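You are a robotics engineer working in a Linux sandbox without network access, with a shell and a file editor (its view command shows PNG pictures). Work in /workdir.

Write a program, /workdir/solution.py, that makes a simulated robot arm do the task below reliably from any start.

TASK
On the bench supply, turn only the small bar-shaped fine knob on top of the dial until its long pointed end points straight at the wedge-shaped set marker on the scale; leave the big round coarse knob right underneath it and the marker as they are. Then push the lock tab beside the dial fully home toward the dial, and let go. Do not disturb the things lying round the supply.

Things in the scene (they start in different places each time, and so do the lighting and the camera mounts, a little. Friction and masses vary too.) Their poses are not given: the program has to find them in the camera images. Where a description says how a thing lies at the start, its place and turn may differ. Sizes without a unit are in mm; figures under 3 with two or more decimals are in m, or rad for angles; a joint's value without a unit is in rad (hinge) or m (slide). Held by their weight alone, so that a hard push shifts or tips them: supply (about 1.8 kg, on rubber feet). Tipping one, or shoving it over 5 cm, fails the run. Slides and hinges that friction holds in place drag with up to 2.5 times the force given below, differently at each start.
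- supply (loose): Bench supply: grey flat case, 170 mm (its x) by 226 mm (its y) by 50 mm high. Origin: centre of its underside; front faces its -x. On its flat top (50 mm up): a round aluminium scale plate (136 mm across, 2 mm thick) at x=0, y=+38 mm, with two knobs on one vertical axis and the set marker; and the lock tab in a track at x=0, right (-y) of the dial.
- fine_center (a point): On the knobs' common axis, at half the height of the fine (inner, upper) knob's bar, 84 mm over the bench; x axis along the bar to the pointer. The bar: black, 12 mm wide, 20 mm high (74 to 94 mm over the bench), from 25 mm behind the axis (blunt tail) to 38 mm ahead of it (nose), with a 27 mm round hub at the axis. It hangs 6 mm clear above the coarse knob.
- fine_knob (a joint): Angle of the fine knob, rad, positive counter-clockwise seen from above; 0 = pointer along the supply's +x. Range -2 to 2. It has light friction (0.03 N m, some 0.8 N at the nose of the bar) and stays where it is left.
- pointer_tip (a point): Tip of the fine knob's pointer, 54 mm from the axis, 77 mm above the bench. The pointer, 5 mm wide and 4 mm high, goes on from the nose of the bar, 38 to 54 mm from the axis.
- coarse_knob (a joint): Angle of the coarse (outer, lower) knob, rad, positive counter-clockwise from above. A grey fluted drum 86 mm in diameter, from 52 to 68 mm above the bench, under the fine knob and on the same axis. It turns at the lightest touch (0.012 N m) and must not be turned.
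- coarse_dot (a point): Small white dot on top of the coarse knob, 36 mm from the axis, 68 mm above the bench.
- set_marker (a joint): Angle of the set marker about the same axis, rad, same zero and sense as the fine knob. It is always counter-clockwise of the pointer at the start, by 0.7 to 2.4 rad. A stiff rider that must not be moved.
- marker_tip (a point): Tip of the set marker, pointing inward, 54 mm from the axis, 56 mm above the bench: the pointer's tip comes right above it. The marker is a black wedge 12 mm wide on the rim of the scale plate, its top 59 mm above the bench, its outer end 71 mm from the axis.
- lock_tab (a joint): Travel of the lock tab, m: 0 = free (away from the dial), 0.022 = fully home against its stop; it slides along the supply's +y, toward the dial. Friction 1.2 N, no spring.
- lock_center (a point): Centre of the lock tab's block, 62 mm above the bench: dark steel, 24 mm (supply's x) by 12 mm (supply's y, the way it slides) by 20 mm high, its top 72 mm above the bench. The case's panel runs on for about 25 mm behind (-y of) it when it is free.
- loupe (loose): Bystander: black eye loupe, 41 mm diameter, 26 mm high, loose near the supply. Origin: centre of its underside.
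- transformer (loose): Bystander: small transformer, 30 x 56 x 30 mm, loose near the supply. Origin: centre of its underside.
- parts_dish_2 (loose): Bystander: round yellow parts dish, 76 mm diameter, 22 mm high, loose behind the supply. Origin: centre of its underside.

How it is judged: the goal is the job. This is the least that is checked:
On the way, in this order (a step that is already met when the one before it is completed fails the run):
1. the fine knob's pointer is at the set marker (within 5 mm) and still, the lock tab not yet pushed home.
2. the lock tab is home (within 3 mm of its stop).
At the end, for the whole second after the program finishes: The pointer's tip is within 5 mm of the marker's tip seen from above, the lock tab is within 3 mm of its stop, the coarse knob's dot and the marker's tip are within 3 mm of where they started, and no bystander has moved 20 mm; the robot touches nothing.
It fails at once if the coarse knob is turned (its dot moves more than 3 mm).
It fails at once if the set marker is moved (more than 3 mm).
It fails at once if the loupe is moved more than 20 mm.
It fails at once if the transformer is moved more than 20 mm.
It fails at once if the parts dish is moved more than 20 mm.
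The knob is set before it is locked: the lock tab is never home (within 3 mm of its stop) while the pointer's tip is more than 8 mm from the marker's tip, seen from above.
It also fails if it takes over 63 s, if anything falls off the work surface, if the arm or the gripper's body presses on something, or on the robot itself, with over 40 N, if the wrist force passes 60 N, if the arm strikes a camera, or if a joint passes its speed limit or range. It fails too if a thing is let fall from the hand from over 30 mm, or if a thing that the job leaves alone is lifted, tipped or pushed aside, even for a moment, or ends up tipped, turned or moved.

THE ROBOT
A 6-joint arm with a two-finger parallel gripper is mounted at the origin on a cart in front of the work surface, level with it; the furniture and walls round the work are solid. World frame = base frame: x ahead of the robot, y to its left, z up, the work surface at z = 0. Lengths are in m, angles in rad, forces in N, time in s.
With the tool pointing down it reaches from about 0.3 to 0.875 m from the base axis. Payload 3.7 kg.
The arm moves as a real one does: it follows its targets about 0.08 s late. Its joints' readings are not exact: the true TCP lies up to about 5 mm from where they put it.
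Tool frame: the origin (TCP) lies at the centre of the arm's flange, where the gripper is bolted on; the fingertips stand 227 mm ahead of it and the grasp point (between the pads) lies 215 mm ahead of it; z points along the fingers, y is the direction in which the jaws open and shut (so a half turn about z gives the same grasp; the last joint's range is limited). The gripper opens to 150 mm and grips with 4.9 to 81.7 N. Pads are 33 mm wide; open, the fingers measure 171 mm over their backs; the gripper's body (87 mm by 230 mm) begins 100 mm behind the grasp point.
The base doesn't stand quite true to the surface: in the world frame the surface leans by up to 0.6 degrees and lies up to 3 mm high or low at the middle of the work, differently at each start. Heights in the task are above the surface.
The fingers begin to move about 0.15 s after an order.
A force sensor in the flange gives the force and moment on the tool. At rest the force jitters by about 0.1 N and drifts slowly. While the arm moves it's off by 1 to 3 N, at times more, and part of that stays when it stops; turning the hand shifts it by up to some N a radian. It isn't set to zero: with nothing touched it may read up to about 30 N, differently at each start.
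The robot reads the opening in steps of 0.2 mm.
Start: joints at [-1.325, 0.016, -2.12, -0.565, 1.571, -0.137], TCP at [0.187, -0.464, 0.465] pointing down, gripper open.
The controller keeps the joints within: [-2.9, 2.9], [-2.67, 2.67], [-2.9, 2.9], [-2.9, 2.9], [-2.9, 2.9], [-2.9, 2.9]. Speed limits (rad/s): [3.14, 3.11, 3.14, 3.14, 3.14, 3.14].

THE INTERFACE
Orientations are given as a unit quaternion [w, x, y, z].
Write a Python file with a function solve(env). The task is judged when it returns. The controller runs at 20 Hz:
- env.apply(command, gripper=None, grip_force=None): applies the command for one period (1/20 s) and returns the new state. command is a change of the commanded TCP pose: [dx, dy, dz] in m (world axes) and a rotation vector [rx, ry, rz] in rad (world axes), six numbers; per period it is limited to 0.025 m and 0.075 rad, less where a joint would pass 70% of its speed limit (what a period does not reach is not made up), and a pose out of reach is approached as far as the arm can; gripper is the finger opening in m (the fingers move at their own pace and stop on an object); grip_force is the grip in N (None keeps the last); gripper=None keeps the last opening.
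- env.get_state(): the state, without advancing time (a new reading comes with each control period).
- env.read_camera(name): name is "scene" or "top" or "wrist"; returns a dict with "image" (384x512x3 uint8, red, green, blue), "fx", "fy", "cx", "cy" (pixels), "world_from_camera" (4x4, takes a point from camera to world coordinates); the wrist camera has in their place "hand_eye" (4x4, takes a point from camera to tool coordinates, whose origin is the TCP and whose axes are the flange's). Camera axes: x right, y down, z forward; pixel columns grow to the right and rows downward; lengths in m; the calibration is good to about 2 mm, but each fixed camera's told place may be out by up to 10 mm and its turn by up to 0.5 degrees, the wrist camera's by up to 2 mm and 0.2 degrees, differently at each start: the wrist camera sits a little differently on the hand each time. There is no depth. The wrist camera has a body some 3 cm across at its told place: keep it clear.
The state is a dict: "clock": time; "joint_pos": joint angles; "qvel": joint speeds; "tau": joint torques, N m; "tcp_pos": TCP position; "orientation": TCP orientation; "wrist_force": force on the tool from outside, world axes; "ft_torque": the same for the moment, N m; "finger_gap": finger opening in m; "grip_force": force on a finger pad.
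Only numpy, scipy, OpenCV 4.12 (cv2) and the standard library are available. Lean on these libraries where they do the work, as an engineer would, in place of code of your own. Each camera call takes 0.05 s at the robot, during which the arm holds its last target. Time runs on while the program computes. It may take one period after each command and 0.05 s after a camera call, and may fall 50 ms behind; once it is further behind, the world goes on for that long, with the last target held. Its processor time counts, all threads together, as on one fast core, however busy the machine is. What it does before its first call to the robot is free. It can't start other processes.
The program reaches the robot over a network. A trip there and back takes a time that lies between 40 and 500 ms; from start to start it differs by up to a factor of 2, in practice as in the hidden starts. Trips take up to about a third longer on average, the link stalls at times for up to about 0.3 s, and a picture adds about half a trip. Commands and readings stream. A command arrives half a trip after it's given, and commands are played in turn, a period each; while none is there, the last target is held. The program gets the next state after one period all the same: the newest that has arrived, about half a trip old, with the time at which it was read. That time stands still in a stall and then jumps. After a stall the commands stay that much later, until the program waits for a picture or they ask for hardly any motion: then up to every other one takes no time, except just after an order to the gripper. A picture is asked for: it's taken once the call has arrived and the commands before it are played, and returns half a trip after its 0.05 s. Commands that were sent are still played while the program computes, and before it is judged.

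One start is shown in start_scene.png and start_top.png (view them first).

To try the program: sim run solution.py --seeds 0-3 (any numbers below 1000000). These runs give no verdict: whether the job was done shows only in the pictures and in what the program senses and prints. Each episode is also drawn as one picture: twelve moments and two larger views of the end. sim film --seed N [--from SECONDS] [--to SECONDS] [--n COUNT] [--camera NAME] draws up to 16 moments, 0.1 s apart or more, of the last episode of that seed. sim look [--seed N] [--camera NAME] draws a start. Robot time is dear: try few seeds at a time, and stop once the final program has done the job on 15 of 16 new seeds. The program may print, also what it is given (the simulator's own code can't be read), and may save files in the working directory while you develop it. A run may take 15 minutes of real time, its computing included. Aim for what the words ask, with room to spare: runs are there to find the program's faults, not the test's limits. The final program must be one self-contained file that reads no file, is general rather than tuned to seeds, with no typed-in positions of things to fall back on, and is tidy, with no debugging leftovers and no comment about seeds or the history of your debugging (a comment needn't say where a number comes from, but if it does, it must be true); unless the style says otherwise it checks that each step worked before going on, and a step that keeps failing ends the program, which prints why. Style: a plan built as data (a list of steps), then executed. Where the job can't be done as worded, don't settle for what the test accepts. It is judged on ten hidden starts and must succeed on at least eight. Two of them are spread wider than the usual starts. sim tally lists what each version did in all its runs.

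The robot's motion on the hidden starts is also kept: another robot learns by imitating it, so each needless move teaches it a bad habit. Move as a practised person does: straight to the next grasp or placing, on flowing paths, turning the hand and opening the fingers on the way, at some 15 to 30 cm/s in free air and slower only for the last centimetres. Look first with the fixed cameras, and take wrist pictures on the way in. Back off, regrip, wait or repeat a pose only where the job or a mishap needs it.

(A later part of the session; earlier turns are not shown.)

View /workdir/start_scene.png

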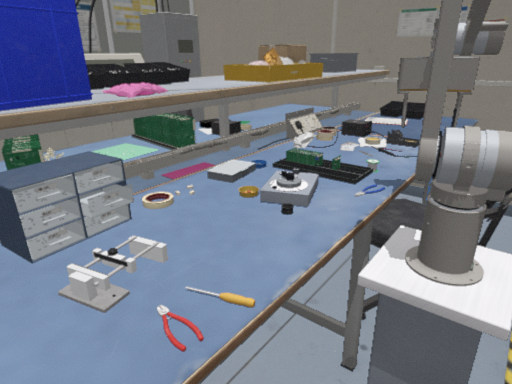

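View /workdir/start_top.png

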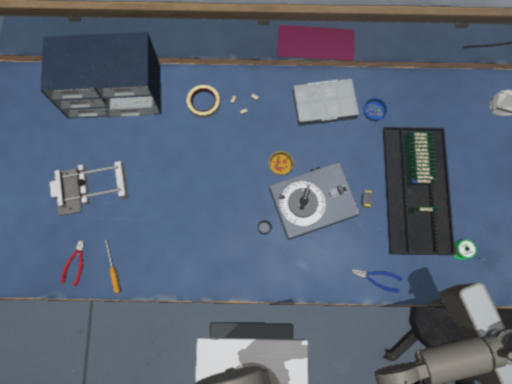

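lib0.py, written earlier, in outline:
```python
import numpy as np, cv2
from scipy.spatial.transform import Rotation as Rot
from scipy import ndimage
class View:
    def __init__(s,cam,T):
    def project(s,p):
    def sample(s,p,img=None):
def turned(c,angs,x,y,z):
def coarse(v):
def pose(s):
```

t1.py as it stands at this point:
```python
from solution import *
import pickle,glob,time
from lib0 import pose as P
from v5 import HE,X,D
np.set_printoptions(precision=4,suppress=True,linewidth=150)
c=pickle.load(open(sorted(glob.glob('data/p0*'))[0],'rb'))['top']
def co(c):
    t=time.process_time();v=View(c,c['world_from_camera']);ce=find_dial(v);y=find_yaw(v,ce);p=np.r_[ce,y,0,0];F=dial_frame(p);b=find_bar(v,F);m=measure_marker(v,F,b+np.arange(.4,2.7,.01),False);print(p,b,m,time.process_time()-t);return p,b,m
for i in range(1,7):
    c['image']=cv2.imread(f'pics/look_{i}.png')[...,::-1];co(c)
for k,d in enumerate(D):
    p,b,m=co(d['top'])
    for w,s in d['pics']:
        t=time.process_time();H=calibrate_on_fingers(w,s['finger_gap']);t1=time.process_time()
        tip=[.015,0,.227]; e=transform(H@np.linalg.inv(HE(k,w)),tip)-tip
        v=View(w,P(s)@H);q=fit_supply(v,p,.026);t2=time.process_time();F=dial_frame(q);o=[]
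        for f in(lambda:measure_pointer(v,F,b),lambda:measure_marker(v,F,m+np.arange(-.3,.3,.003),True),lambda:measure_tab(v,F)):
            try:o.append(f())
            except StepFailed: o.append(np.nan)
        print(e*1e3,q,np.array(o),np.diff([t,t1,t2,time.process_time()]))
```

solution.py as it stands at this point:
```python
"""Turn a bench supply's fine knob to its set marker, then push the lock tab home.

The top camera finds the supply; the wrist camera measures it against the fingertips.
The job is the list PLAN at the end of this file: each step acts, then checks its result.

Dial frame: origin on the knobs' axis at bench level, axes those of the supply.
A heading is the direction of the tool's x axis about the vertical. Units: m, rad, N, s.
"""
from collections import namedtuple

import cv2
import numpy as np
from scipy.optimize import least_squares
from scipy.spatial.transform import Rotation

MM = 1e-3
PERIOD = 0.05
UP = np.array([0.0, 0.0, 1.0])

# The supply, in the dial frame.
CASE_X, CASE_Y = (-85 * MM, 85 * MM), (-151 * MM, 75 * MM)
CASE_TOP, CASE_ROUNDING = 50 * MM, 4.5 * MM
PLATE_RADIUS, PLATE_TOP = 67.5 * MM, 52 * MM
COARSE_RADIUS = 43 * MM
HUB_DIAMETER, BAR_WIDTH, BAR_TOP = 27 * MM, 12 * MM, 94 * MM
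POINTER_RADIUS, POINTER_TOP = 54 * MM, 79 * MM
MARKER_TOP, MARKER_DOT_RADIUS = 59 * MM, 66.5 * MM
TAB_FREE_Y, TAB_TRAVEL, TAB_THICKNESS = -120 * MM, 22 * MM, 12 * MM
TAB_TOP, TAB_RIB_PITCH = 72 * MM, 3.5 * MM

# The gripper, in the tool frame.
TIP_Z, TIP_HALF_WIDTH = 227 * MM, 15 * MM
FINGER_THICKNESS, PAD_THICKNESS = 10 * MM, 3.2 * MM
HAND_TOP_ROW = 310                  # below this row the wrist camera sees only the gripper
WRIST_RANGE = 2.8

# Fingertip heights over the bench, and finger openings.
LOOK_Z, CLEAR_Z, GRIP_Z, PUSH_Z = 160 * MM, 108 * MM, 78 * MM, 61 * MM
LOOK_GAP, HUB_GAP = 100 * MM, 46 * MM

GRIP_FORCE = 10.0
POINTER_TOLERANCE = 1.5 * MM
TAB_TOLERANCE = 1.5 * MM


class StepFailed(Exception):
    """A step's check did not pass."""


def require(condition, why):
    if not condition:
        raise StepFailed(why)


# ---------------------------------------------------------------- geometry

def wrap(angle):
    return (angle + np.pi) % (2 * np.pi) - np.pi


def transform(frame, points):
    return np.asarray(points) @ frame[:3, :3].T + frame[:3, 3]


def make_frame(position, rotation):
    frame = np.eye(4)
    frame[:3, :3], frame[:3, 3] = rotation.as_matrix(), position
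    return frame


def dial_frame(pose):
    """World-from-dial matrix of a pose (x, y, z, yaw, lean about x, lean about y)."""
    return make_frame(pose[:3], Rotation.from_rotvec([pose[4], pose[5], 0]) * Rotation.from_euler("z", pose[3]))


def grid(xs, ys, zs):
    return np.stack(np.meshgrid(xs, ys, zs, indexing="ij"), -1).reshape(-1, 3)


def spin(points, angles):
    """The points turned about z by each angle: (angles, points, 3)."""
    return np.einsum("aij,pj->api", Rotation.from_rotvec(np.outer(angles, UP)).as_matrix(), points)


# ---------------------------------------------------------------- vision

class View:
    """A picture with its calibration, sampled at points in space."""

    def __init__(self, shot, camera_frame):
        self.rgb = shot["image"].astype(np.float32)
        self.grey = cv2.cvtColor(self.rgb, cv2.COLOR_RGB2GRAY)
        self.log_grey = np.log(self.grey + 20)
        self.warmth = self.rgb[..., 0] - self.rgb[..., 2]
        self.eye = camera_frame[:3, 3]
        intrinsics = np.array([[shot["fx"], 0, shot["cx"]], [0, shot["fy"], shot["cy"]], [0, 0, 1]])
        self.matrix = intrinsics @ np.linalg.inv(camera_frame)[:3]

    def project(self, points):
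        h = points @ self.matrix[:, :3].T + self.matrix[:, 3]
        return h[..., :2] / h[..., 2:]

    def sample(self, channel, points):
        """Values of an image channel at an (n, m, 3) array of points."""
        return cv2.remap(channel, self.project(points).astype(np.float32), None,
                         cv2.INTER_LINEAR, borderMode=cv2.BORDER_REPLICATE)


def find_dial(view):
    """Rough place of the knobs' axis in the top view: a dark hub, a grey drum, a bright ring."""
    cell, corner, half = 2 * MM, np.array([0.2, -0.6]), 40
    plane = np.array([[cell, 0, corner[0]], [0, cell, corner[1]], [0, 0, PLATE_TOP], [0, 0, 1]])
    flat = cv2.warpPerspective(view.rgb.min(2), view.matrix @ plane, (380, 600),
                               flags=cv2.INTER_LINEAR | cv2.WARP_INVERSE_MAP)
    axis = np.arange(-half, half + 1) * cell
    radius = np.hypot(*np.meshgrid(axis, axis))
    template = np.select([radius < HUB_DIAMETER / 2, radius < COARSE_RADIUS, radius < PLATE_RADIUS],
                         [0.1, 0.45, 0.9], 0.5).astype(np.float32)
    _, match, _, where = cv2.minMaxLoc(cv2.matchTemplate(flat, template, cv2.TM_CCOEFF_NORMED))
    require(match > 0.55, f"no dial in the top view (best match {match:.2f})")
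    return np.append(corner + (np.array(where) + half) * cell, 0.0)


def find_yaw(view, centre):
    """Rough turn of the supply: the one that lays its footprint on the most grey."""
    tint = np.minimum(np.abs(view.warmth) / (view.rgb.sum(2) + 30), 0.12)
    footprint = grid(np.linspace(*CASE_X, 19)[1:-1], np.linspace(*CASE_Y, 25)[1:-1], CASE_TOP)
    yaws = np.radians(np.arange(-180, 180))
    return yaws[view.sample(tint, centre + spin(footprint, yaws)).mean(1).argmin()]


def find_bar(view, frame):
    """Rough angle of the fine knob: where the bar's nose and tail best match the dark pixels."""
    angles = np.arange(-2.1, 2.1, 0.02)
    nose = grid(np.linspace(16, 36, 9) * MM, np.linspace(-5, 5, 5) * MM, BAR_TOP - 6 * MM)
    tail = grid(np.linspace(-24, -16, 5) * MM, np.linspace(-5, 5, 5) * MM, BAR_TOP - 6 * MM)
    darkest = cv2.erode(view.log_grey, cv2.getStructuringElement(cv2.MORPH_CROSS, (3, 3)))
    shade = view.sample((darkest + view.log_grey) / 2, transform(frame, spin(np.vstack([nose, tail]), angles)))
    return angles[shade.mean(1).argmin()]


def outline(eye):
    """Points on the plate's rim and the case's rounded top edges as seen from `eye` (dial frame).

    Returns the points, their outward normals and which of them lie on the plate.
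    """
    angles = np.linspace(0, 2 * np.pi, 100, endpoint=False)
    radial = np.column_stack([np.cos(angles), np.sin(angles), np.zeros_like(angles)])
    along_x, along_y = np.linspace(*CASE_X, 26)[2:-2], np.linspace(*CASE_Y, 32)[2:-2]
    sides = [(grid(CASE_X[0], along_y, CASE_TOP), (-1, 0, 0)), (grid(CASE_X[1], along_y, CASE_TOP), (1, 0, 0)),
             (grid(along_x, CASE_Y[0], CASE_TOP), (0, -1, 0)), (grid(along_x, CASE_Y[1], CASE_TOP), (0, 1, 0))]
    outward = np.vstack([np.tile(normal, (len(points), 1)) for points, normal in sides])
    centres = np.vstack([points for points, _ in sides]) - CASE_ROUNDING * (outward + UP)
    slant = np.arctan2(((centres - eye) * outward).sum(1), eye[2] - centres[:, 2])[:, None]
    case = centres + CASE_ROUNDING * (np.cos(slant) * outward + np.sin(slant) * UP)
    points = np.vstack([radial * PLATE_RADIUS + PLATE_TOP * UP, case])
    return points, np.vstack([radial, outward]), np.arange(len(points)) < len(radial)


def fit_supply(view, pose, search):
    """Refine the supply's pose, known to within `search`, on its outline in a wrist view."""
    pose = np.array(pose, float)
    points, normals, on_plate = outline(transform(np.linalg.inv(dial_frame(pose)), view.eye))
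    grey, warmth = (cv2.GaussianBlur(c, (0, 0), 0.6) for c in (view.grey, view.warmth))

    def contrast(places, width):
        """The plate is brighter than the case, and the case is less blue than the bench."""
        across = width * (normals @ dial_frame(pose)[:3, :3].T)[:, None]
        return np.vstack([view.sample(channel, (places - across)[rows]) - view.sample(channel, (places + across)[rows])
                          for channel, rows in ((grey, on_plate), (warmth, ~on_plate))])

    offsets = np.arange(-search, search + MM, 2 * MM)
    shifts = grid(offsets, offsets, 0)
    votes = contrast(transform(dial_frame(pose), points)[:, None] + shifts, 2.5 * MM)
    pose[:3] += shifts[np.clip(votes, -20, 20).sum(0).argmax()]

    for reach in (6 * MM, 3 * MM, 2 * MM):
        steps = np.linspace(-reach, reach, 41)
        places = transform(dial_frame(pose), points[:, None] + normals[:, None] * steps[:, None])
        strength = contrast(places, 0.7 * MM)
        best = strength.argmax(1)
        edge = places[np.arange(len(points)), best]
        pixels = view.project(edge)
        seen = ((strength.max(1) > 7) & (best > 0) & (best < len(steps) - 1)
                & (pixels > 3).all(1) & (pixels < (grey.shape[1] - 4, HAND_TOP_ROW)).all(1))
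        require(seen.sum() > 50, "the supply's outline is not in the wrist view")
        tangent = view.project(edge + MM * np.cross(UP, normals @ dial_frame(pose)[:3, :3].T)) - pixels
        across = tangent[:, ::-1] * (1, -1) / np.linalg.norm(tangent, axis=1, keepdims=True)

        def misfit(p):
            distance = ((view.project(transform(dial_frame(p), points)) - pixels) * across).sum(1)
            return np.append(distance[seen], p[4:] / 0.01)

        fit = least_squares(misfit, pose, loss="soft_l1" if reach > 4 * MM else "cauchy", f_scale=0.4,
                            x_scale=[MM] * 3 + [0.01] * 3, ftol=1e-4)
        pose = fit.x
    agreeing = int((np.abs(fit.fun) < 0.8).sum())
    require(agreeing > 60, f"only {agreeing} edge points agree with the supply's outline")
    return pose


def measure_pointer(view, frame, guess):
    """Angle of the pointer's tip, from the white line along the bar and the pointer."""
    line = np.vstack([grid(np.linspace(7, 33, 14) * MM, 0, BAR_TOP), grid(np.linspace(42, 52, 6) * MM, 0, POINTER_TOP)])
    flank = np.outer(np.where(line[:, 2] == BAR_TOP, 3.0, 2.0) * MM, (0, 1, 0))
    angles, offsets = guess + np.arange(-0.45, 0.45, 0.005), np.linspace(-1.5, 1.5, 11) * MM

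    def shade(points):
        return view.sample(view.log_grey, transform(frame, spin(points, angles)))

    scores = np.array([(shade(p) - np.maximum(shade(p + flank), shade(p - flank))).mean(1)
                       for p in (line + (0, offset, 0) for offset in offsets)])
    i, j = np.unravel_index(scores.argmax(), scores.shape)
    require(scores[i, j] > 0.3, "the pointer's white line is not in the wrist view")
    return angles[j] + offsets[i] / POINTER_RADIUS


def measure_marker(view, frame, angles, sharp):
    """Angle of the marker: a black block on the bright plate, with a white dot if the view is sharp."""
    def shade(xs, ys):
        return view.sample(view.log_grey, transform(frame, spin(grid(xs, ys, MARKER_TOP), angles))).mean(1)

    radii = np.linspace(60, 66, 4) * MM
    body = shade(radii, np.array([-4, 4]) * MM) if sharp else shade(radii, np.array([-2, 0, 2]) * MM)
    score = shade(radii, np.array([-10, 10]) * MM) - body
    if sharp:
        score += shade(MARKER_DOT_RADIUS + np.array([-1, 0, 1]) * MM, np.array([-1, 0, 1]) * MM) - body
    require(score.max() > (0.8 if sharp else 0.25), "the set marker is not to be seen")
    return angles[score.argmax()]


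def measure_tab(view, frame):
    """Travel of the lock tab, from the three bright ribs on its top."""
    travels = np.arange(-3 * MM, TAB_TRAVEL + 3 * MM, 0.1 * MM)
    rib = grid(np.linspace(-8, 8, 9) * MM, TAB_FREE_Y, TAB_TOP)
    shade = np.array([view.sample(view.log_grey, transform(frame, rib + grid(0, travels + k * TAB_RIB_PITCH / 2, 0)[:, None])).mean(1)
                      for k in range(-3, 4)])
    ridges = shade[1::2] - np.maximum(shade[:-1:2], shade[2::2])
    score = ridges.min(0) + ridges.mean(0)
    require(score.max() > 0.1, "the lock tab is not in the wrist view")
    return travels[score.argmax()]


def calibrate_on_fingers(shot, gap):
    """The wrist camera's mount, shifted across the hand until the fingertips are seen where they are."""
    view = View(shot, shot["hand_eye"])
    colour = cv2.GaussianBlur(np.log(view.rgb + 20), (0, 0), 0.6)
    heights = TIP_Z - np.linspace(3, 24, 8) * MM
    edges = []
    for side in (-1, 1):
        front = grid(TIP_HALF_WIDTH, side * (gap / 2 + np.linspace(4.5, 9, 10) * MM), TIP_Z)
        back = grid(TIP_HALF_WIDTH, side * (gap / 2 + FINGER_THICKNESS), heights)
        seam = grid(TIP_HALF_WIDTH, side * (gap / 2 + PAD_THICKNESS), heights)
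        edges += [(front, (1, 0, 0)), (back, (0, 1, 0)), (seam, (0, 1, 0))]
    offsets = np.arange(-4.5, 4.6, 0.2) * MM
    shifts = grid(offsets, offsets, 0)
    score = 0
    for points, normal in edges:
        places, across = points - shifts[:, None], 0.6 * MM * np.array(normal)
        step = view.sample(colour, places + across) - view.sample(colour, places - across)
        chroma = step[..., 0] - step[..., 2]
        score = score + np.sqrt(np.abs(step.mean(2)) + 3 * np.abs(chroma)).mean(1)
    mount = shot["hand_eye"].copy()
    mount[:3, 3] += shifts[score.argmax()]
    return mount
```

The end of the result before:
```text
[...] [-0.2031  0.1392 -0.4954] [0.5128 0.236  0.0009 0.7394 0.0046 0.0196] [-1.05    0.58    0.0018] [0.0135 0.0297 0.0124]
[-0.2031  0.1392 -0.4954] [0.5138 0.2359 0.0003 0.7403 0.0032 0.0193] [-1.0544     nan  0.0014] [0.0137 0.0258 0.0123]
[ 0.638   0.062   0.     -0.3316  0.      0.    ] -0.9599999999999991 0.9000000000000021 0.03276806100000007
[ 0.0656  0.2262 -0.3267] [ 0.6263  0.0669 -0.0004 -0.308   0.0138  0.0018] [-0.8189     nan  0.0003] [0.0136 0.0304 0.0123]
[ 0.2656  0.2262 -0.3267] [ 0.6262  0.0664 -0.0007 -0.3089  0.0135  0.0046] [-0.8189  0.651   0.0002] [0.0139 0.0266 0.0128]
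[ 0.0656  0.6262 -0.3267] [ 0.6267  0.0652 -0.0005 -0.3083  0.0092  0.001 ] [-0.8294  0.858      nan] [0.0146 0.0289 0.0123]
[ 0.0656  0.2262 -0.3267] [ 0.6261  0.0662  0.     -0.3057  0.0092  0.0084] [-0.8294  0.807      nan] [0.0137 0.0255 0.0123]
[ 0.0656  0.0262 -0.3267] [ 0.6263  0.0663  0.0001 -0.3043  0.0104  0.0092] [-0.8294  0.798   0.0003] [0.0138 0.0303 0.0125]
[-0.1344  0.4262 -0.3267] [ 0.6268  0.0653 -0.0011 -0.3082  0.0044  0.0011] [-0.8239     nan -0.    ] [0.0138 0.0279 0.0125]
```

```bash
cd /workdir; python3 - <<'E'
s=open('solution.py').read()
a=s.index('def find_bar');b=s.index('def outline')
s=s[:a]+'''def find_bar(view, frame):
    """Rough angle of the fine knob: a black bar with a paler line along its nose."""
    angles = np.arange(-2.1, 2.1, 0.02)
    points = grid(np.arange(-30, 41, 2) * MM, np.arange(-14, 15, 1) * MM, BAR_TOP - 3 * MM)
    x, y = points[:, 0] / MM, np.abs(points[:, 1]) / MM
    black = ((y <= 6) & (x > -25) & (x < 38)) | (np.hypot(x, y) < 13.5)
    line = (y <= 1) & (x > 4) & (x < 35)
    template = cv2.GaussianBlur((1.0 - black + 1.5 * line).reshape(36, 29), (0, 0), sigmaX=2, sigmaY=1).ravel()
    places = transform(frame, spin(points, angles))
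    offsets = np.array([-1.5, 0, 1.5]) * MM
    scores = [view.sample(view.log_grey, places + shift) @ (template - template.mean())
              for shift in grid(offsets, offsets, 0)]
    return angles[np.max(scores, 0).argmax()]


def find_marker(view, frame, pointer):
    """Rough angle of the marker: the darkest place on the plate's rim, counter-clockwise of the pointer."""
    angles = pointer + np.arange(0.45, 2.65, 0.01)
    block = grid(np.linspace(60, 68, 5) * MM, np.linspace(-4, 4, 5) * MM, MARKER_TOP)
    return angles[view.sample(view.log_grey, transform(frame, spin(block, angles))).mean(1).argmin()]


'''+s[b:]
a=s.index('def measure_marker');b=s.index('def measure_tab')
s=s[:a]+'''def measure_marker(view, frame, guess):
    """Angle of the marker, from its white dot, which has black all round it."""
    angles = guess + np.arange(-0.3, 0.3, 0.003)
    ring = spin([(3.6 * MM, 0, 0)], np.linspace(0, 2 * np.pi, 12, endpoint=False))[:, 0]

    def shade(points):
        return view.sample(view.log_grey, transform(frame, spin(points, angles)))

    scores = np.array([shade(dot + 0.3 * ring).mean(1) - np.sort(shade(dot + ring), 1)[:, 4:].mean(1)
                       for dot in grid(MARKER_DOT_RADIUS + np.linspace(-1.5, 1.5, 7) * MM, 0, MARKER_TOP)]).max(0)
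    require(scores.max() > 0.3, "the set marker is not in the wrist view")
    return angles[scores.argmax()]


'''+s[b:]
s+='''

# ---------------------------------------------------------------- motion

# A straight stretch to `tip` (between the fingertips). It starts `overlap` seconds before the one
# before it ends, which rounds the corner; `gap` is ordered as it starts.
Leg = namedtuple("Leg", "tip heading speed gap overlap", defaults=(0.27, None, 0.0))


def progress(t, cruise, ramp):
    """Share of a stretch covered at time t: a smooth ramp up, a steady speed, a smooth ramp down."""
    def ramped(s):
        rising = np.clip(s, 0, ramp)
        return (rising - ramp / np.pi * np.sin(np.pi * rising / ramp)) / 2 + np.maximum(s - ramp, 0)
    return (ramped(t) - ramped(t - cruise)) / cruise


class Robot:
    """Streams fingertip paths with the tool pointing down, and keeps track of what was commanded."""

    TURN_RATE, ACCELERATION = 1.1, 0.55

    def __init__(self, env):
        self.env = env
        self.state = env.get_state()
        tool = self.tool_frame()
        self.tip = tool[:3, 3] - TIP_Z * UP
        joints = self.state["joint_pos"]
        nominal = joints[0] - joints[5]
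        self.heading = nominal + wrap(np.arctan2(tool[1, 0], tool[0, 0]) - nominal)
        self.mount = None

    def tool_frame(self):
        return make_frame(self.state["tcp_pos"], Rotation.from_quat(self.state["orientation"], scalar_first=True))

    def step(self, tip, heading, gap=None):
        command = np.append(tip - self.tip, (heading - self.heading) * UP)
        self.state = self.env.apply(command, gripper=gap, grip_force=None if gap is None else GRIP_FORCE)
        self.tip, self.heading = tip, heading

    def hold(self, gap=None):
        self.step(self.tip, self.heading, gap)

    def path(self, legs):
        """One (tip, heading, gap order) per period along the legs."""
        start = previous = np.append(self.tip, self.heading)
        stretches, end = [], 0.0
        for leg in legs:
            change = np.append(leg.tip, leg.heading) - previous
            length, turn = np.linalg.norm(change[:3]), abs(change[3])
            ramp = np.clip(np.sqrt(max(length, 0.12 * turn) / self.ACCELERATION), 0.2, 0.55)
            cruise = max(length / leg.speed, turn / self.TURN_RATE, ramp)
            begin = max(end - leg.overlap, 0.0)
            stretches.append((begin, cruise, ramp, change, leg.gap))
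            previous, end = previous + change, max(end, begin + cruise + ramp)
        times = np.arange(1, np.ceil(end / PERIOD) + 1) * PERIOD
        poses = start + sum(np.outer(progress(times - begin, cruise, ramp), change)
                            for begin, cruise, ramp, change, _ in stretches)
        orders = {int(begin / PERIOD): gap for begin, *_, gap in stretches}
        return [(pose[:3], pose[3], orders.get(i)) for i, pose in enumerate(poses)]

    def move(self, *legs):
        for target in self.path(legs):
            self.step(*target)

    def wrist_view(self):
        """A wrist picture at rest. The first one also calibrates the camera's mount."""
        self.hold()
        shot = self.env.read_camera("wrist")
        self.state = self.env.get_state()
        if self.mount is None:
            self.mount = calibrate_on_fingers(shot, self.state["finger_gap"])
        return View(shot, self.tool_frame() @ self.mount)


# ---------------------------------------------------------------- the job

class Supply:
    """What is known of the supply: its pose, and the pointer's and the marker's angles on it."""

    def __init__(self):
        self.pose = self.pointer = self.marker = None

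    @property
    def frame(self):
        return dial_frame(self.pose)

    def point(self, y, z):
        """World position of a point on the line through the dial and the lock tab."""
        return transform(self.frame, (0, y, z))

    def heading(self, angle):
        return self.pose[3] + angle

    def read_dial(self, view, search):
        self.pose = fit_supply(view, self.pose, search)
        self.pointer = measure_pointer(view, self.frame, self.pointer)
        self.marker = measure_marker(view, self.frame, self.marker)


def survey(robot, supply):
    shot = robot.env.read_camera("top")
    view = View(shot, shot["world_from_camera"])
    centre = find_dial(view)
    supply.pose = np.append(centre, (find_yaw(view, centre), 0, 0))
    supply.pointer = find_bar(view, supply.frame)
    supply.marker = find_marker(view, supply.frame, supply.pointer)


def approach(robot, supply):
    robot.move(Leg(supply.point(0, LOOK_Z), supply.heading(supply.pointer), gap=LOOK_GAP))
    supply.read_dial(robot.wrist_view(), 26 * MM)
'''
open('solution.py','w').write(s)
t=open('t1.py').read().replace("measure_marker(v,F,b+np.arange(.4,2.7,.01),False)","find_marker(v,F,b)").replace("m+np.arange(-.3,.3,.003),True)","m)")
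open('t1.py','w').write(t)
E
OMP_NUM_THREADS=1 OPENBLAS_NUM_THREADS=1 python3 t1.py
cat > rec.py <<'E'

import pickle,time
class Rec:
    def __init__(s,env): s.env=env;s.log=[];s.pics=[];s.cmd=np.zeros(6)
    def get_state(s): return s.env.get_state()
    def apply(s,c,gripper=None,grip_force=None):
        st=s.env.apply(c,gripper=gripper,grip_force=grip_force);s.cmd=s.cmd+c;s.log.append((st,s.cmd,gripper));return st
    def read_camera(s,n):
        w=s.env.read_camera(n);s.pics.append((n,w,s.env.get_state(),len(s.log)));return w
    def save(s,tag,**k): pickle.dump(dict(log=s.log,pics=s.pics,**k),open('/workdir/data/%s_%d.pkl'%(tag,time.time()*1000),'wb'))
E
cat solution.py rec.py > probe2.py; cat >> probe2.py <<'E'
def solve(env):
    np.set_printoptions(precision=4,suppress=True)
    env=Rec(env);r=Robot(env);s=Supply()
    def show(): print(r.state['clock'],s.pose,s.pointer,s.marker,r.state['finger_gap'],r.state['wrist_force'])
    try:
        survey(r,s);show();approach(r,s);show()
        h=s.heading(s.pointer)
        r.move(Leg(s.point(0,CLEAR_Z),h,.15,HUB_GAP),Leg(s.point(0,GRIP_Z),h,.06,None,.3))
        r.hold(0.)
        for i in range(20): r.hold()
        show()
        r.move(Leg(r.tip,r.heading+s.marker-s.pointer));s.pointer=s.marker
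        s.read_dial(r.wrist_view(),.004);show()
        r.hold(HUB_GAP)
        for i in range(10): r.hold()
        s.read_dial(r.wrist_view(),.004);show()
        y=TAB_FREE_Y-TAB_THICKNESS/2-TIP_HALF_WIDTH;h=s.heading(np.pi/2)
        r.move(Leg(s.point(0,CLEAR_Z),r.heading,.15),Leg(s.point(y-.008,CLEAR_Z),h,.25,0.,.15),Leg(s.point(y-.008,PUSH_Z),h,.1,None,.3))
        v=r.wrist_view();p=fit_supply(v,s.pose,.004);print(p,measure_tab(v,dial_frame(p)))
        r.move(Leg(s.point(y+.018,PUSH_Z),h,.04))
        for i in range(6): r.hold()
        f0=r.state['wrist_force'];d=s.frame[:3,1]
        for i in range(60):
            r.step(r.tip+d*.00012,h)
            if (f0-r.state['wrist_force'])@d>6:break
        for i in range(6): r.hold()
        print('pushed',(r.tip-s.point(y,PUSH_Z))@d)
        v=r.wrist_view();p=fit_supply(v,s.pose,.004);print(p,measure_tab(v,dial_frame(p)))
        r.move(Leg(r.tip-.005*d,h,.1),Leg(r.tip-.01*d+.06*UP,h,.2,None,.15))
        v=r.wrist_view();p=fit_supply(v,s.pose,.004);print(p,measure_tab(v,dial_frame(p)))
    finally: env.save('p2')
E
```

```text
[ 0.618   0.024   0.     -0.3665  0.      0.    ] -0.6199999999999988 1.0600000000000023 0.12651333799999998
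[0.548  0.26   0.     0.7156 0.     0.    ] -0.9999999999999991 0.6300000000000019 0.11239784800000008
[ 0.652   0.074   0.     -0.2967  0.      0.    ] -0.7799999999999989 0.8900000000000021 0.10417319699999994
[ 0.476  -0.05    0.      0.0698  0.      0.    ] -1.2199999999999993 0.6200000000000019 0.120507998
[ 0.586   0.062   0.     -0.1745  0.      0.    ] -0.7999999999999989 0.5600000000000018 0.09752911799999997
[ 0.47    0.118   0.     -0.1571  0.      0.    ] -1.2399999999999993 0.5600000000000018 0.11926483500000007
[0.51  0.248 0.    0.733 0.    0.   ] -1.0399999999999991 0.5800000000000018 0.10695034700000017
[-0.0031 -0.0608 -0.4954] [ 0.5125  0.2371 -0.0002  0.7399  0.0058  0.0248] [-1.0494  0.589   0.0019] [0.0136 0.0267 0.0152]
[-0.0031  0.1392 -0.4954] [ 0.5129  0.2368 -0.0002  0.7402  0.0057  0.0207] [-1.045   0.586   0.0017] [0.014  0.0231 0.0146]
[-0.2031  0.1392 -0.4954] [ 0.5132  0.2356  0.0001  0.7402 -0.0013  0.0178] [   nan 0.58   0.0013] [0.0119 0.0227 0.0145]
[-0.2031  0.1392 -0.4954] [0.5125 0.236  0.0006 0.7395 0.0039 0.0201] [-1.05    0.592   0.0021] [0.0141 0.0229 0.0145]
[-0.2031  0.1392 -0.4954] [0.5128 0.236  0.0009 0.7394 0.0046 0.0196] [-1.05    0.595   0.0018] [0.0124 0.0236 0.0153]
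[-0.2031  0.1392 -0.4954] [0.5138 0.2359 0.0003 0.7403 0.0032 0.0193] [-1.0544     nan  0.0014] [0.0174 0.025  0.0155]
[ 0.638   0.062   0.     -0.3316  0.      0.    ] -0.7599999999999989 0.9000000000000021 0.10541594899999995
[ 0.0656  0.2262 -0.3267] [ 0.6263  0.0669 -0.0004 -0.308   0.0138  0.0018] [-0.8189     nan  0.0003] [0.0151 0.0282 0.015 ]
[ 0.2656  0.2262 -0.3267] [ 0.6262  0.0664 -0.0007 -0.3089  0.0135  0.0046] [-0.8189     nan  0.0002] [0.0138 0.022  0.0147]
[ 0.0656  0.6262 -0.3267] [ 0.6267  0.0652 -0.0005 -0.3083  0.0092  0.001 ] [-0.8294  0.858      nan] [0.0123 0.0235 0.0144]
[ 0.0656  0.2262 -0.3267] [ 0.6261  0.0662  0.     -0.3057  0.0092  0.0084] [-0.8294  0.867      nan] [0.0138 0.0225 0.0142]
[ 0.0656  0.0262 -0.3267] [ 0.6263  0.0663  0.0001 -0.3043  0.0104  0.0092] [-0.8294  0.87    0.0003] [0.012  0.0236 0.0146]
[-0.1344  0.4262 -0.3267] [ 0.6268  0.0653 -0.0011 -0.3082  0.0044  0.0011] [-0.8239     nan -0.    ] [0.0137 0.0244 0.015 ]
```

```bash
cd /workdir; sim run probe2.py --seeds 3-4; cat > pl.py <<'E'
import pickle,glob,sys,numpy as np,cv2
import matplotlib; matplotlib.use('Agg'); import matplotlib.pyplot as plt
from lib0 import pose
fs=sorted(glob.glob('data/%s_*'%sys.argv[1]))[-int(sys.argv[2]):]
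fig,ax=plt.subplots(4,len(fs),figsize=(18,12),squeeze=False);rows=[]
for k,f in enumerate(fs):
    d=pickle.load(open(f,'rb'));L=d['log'];t=np.array([s['clock'] for s,_,_ in L]);Ts=[pose(s) for s,_,_ in L]
    F=np.array([T[:3,:3].T@s['wrist_force'] for T,(s,_,_) in zip(Ts,L)]);Fw=np.array([s['wrist_force'] for s,_,_ in L])
    Fw=Fw-Fw[0];F=np.array([T[:3,:3].T@f for T,f in zip(Ts,Fw)])
    ax[0,k].plot(t,F);ax[0,k].legend('xyz');ax[1,k].plot(t,[s['finger_gap']*1e3 for s,_,_ in L],t,[s['grip_force'] for s,_,_ in L])
    p=np.array([s['tcp_pos'] for s,_,_ in L]);ax[2,k].plot(t[3:],np.linalg.norm(p[3:]-p[:-3],axis=1)/(t[3:]-t[:-3]+1e-6));ax[2,k].plot(t,p[:,2]-.227)
    ax[3,k].plot(t,[s['ft_torque'] for s,_,_ in L])
    for a in ax[:,k]: a.grid()
    im=[w['image'][...,::-1] for n,w,_,_ in d['pics'] if n=='wrist'][:6];im+=[im[0]*0]*(6-len(im));rows+=[np.hstack(im[:3]),np.hstack(im[3:])]
plt.tight_layout();plt.savefig('m0.png',dpi=85);cv2.imwrite('m1.png',np.vstack(rows))
E
python3 pl.py p2 2
```

```text
seed 3: ran (18.64 s, 0.2 s of it while the program computed)
  peaks (forces smoothed over 0.04 s; joint_speed as a share of its limit): {'wrist_N': 8.28, 'joint_speed': 0.45}
  printed:
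    0.0 [ 0.456  -0.068   0.      0.0873  0.      0.    ] -1.1999999999999993 0.6400000000000019 0.149919 [2.1049 0.2996 0.7982]
    2.9833 [ 0.4535 -0.0538 -0.0027  0.1017  0.0189 -0.0015] -1.224999999999999 0.5980000000000021 0.100005 [ 2.0016 -0.6913  0.2794]
    5.2583 [ 0.4535 -0.0538 -0.0027  0.1017  0.0189 -0.0015] -1.224999999999999 0.5980000000000021 0.026549999999999997 [-1.1521 -1.383  -2.6164]
    7.8333 [ 0.4529 -0.0553 -0.0032  0.1028  0.0011  0.005 ] 0.5980000000000025 0.5890000000000024 0.026549999999999997 [-1.2195 -4.3673 -4.6436]
    8.7167 [ 0.4528 -0.0553 -0.0031  0.1021  0.0022  0.0058] 0.598000000000003 0.5890000000000026 0.04602 [ 0.4269 -0.4179 -0.5085]
    [ 0.4538 -0.0552 -0.0025  0.1028  0.0099 -0.0083] 0.0005999999999999938
    pushed 0.025200000000000417
    [ 0.453  -0.0521 -0.0026  0.1022  0.0115 -0.0078] 0.021999999999999957
    [ 0.452  -0.0515 -0.0031  0.1008  0.0179 -0.0021] 0.02229999999999996
seed 4: ran (18.13 s, 0.17 s of it while the program computed)
  peaks (forces smoothed over 0.04 s; joint_speed as a share of its limit): {'wrist_N': 9.69, 'joint_speed': 0.44}
  printed:
    0.0 [ 0.584   0.04    0.     -0.2618  0.      0.    ] -0.7799999999999989 0.5700000000000018 0.149919 [-5.5879 -0.7476 -1.5292]
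    3.6 [ 0.5896  0.0434  0.0007 -0.231   0.0071  0.0096] -0.8094444444444431 0.5430000000000021 0.100005 [-3.8601 -0.93   -1.504 ]
    5.7917 [ 0.5896  0.0434  0.0007 -0.231   0.0071  0.0096] -0.8094444444444431 0.5430000000000021 0.026726999999999997 [-2.8435 -0.0012 -3.6139]
    7.95 [ 0.5891  0.0417  0.0005 -0.2302 -0.0005  0.0156] 0.5374444444444471 0.5370000000000024 0.026726999999999997 [-3.5384 -7.1649 -5.2589]
    8.8167 [ 0.5891  0.0417  0.0005 -0.2308 -0.0003  0.0149] 0.5368888888888919 0.5370000000000026 0.04602 [-1.9979 -1.1327 -1.9205]
    [ 0.5895  0.0415  0.0009 -0.2301  0.0007  0.0122] 0.0004999999999999939
    pushed 0.02340000000000049
    [ 0.5894  0.0417  0.0008 -0.2311  0.0057  0.0116] 0.02179999999999996
    [ 0.5881  0.0419  0.0002 -0.2301  0.0048  0.0128] 0.021899999999999958
seed 3 drawn, picture: /workdir/pics/film_6_3.png
seed 4 drawn, picture: /workdir/pics/film_6_4.png
2 run
Traceback (most recent call last):
  File "/workdir/pl.py", line 2, in <module>
    import matplotlib; matplotlib.use('Agg'); import matplotlib.pyplot as plt
    ^^^^^^^^^^^^^^^^^
ModuleNotFoundError: No module named 'matplotlib'
```

```bash
cd /workdir; cat > pl.py <<'E'
import pickle,glob,sys,numpy as np,cv2
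from lib0 import pose
def plot(t,Y,title,W=900,H=280):
    im=np.full((H,W,3),255,np.uint8);Y=np.array(Y).reshape(len(t),-1);lo,hi=Y.min(),Y.max()+1e-9
    X=lambda t_:(45+(t_-t[0])/(t[-1]-t[0])*(W-50));Z=lambda y:(H-18-(y-lo)/(hi-lo)*(H-36))
    st=10**np.floor(np.log10((hi-lo)/3));st*=1 if (hi-lo)/st<9 else 2 if (hi-lo)/st<18 else 5
    for y in np.arange(np.ceil(lo/st)*st,hi,st): cv2.line(im,(45,int(Z(y))),(W,int(Z(y))),(220,)*3);cv2.putText(im,'%.3g'%round(y,6),(0,int(Z(y))+4),0,.4,(0,0,0))
    for x in np.arange(np.ceil(t[0]),t[-1]): cv2.line(im,(int(X(x)),0),(int(X(x)),H-15),(220,)*3);cv2.putText(im,'%d'%x,(int(X(x)),H-3),0,.4,(0,0,0))
    for y,c in zip(Y.T,[(0,0,255),(0,150,0),(255,0,0),(0,0,0)]): cv2.polylines(im,[np.c_[X(t),Z(y)].astype(np.int32)],False,c,1,cv2.LINE_AA)
    cv2.putText(im,title,(60,12),0,.45,(0,0,0));return im
fs=sorted(glob.glob('data/%s_*'%sys.argv[1]))[-int(sys.argv[2]):];cols=[];rows=[]
for k,f in enumerate(fs):
    d=pickle.load(open(f,'rb'));L=d['log'];t=np.array([s['clock'] for s,_,_ in L]);Ts=[pose(s) for s,_,_ in L]
    Fw=np.array([s['wrist_force'] for s,_,_ in L]);F=np.array([T[:3,:3].T@f for T,f in zip(Ts,Fw)])
    p=np.array([s['tcp_pos'] for s,_,_ in L]);sp=np.r_[0,np.linalg.norm(p[2:]-p[:-2],axis=1)/(t[2:]-t[:-2]+1e-3),0]
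    cols.append(np.vstack([plot(t,F,'force tool xyz=rgb'),plot(t,[(min(s['finger_gap']*1e3,50),s['grip_force']) for s,_,_ in L],'gap, grip'),plot(t,np.c_[sp,p[:,2]-.227],'speed, tip z'),plot(t,[T[:3,:3].T@s['ft_torque'] for T,(s,_,_) in zip(Ts,L)],'torque tool')]))
    im=[w['image'][...,::-1] for n,w,_,_ in d['pics'] if n=='wrist'][:6];im+=[im[0]*0]*(6-len(im));rows+=[np.hstack(im[:3]),np.hstack(im[3:])]
cv2.imwrite('m0.png',np.hstack(cols));cv2.imwrite('m1.png',np.vstack(rows))
E
python3 pl.py p2 2
```

View /workdir/m0.png

View /workdir/m1.png

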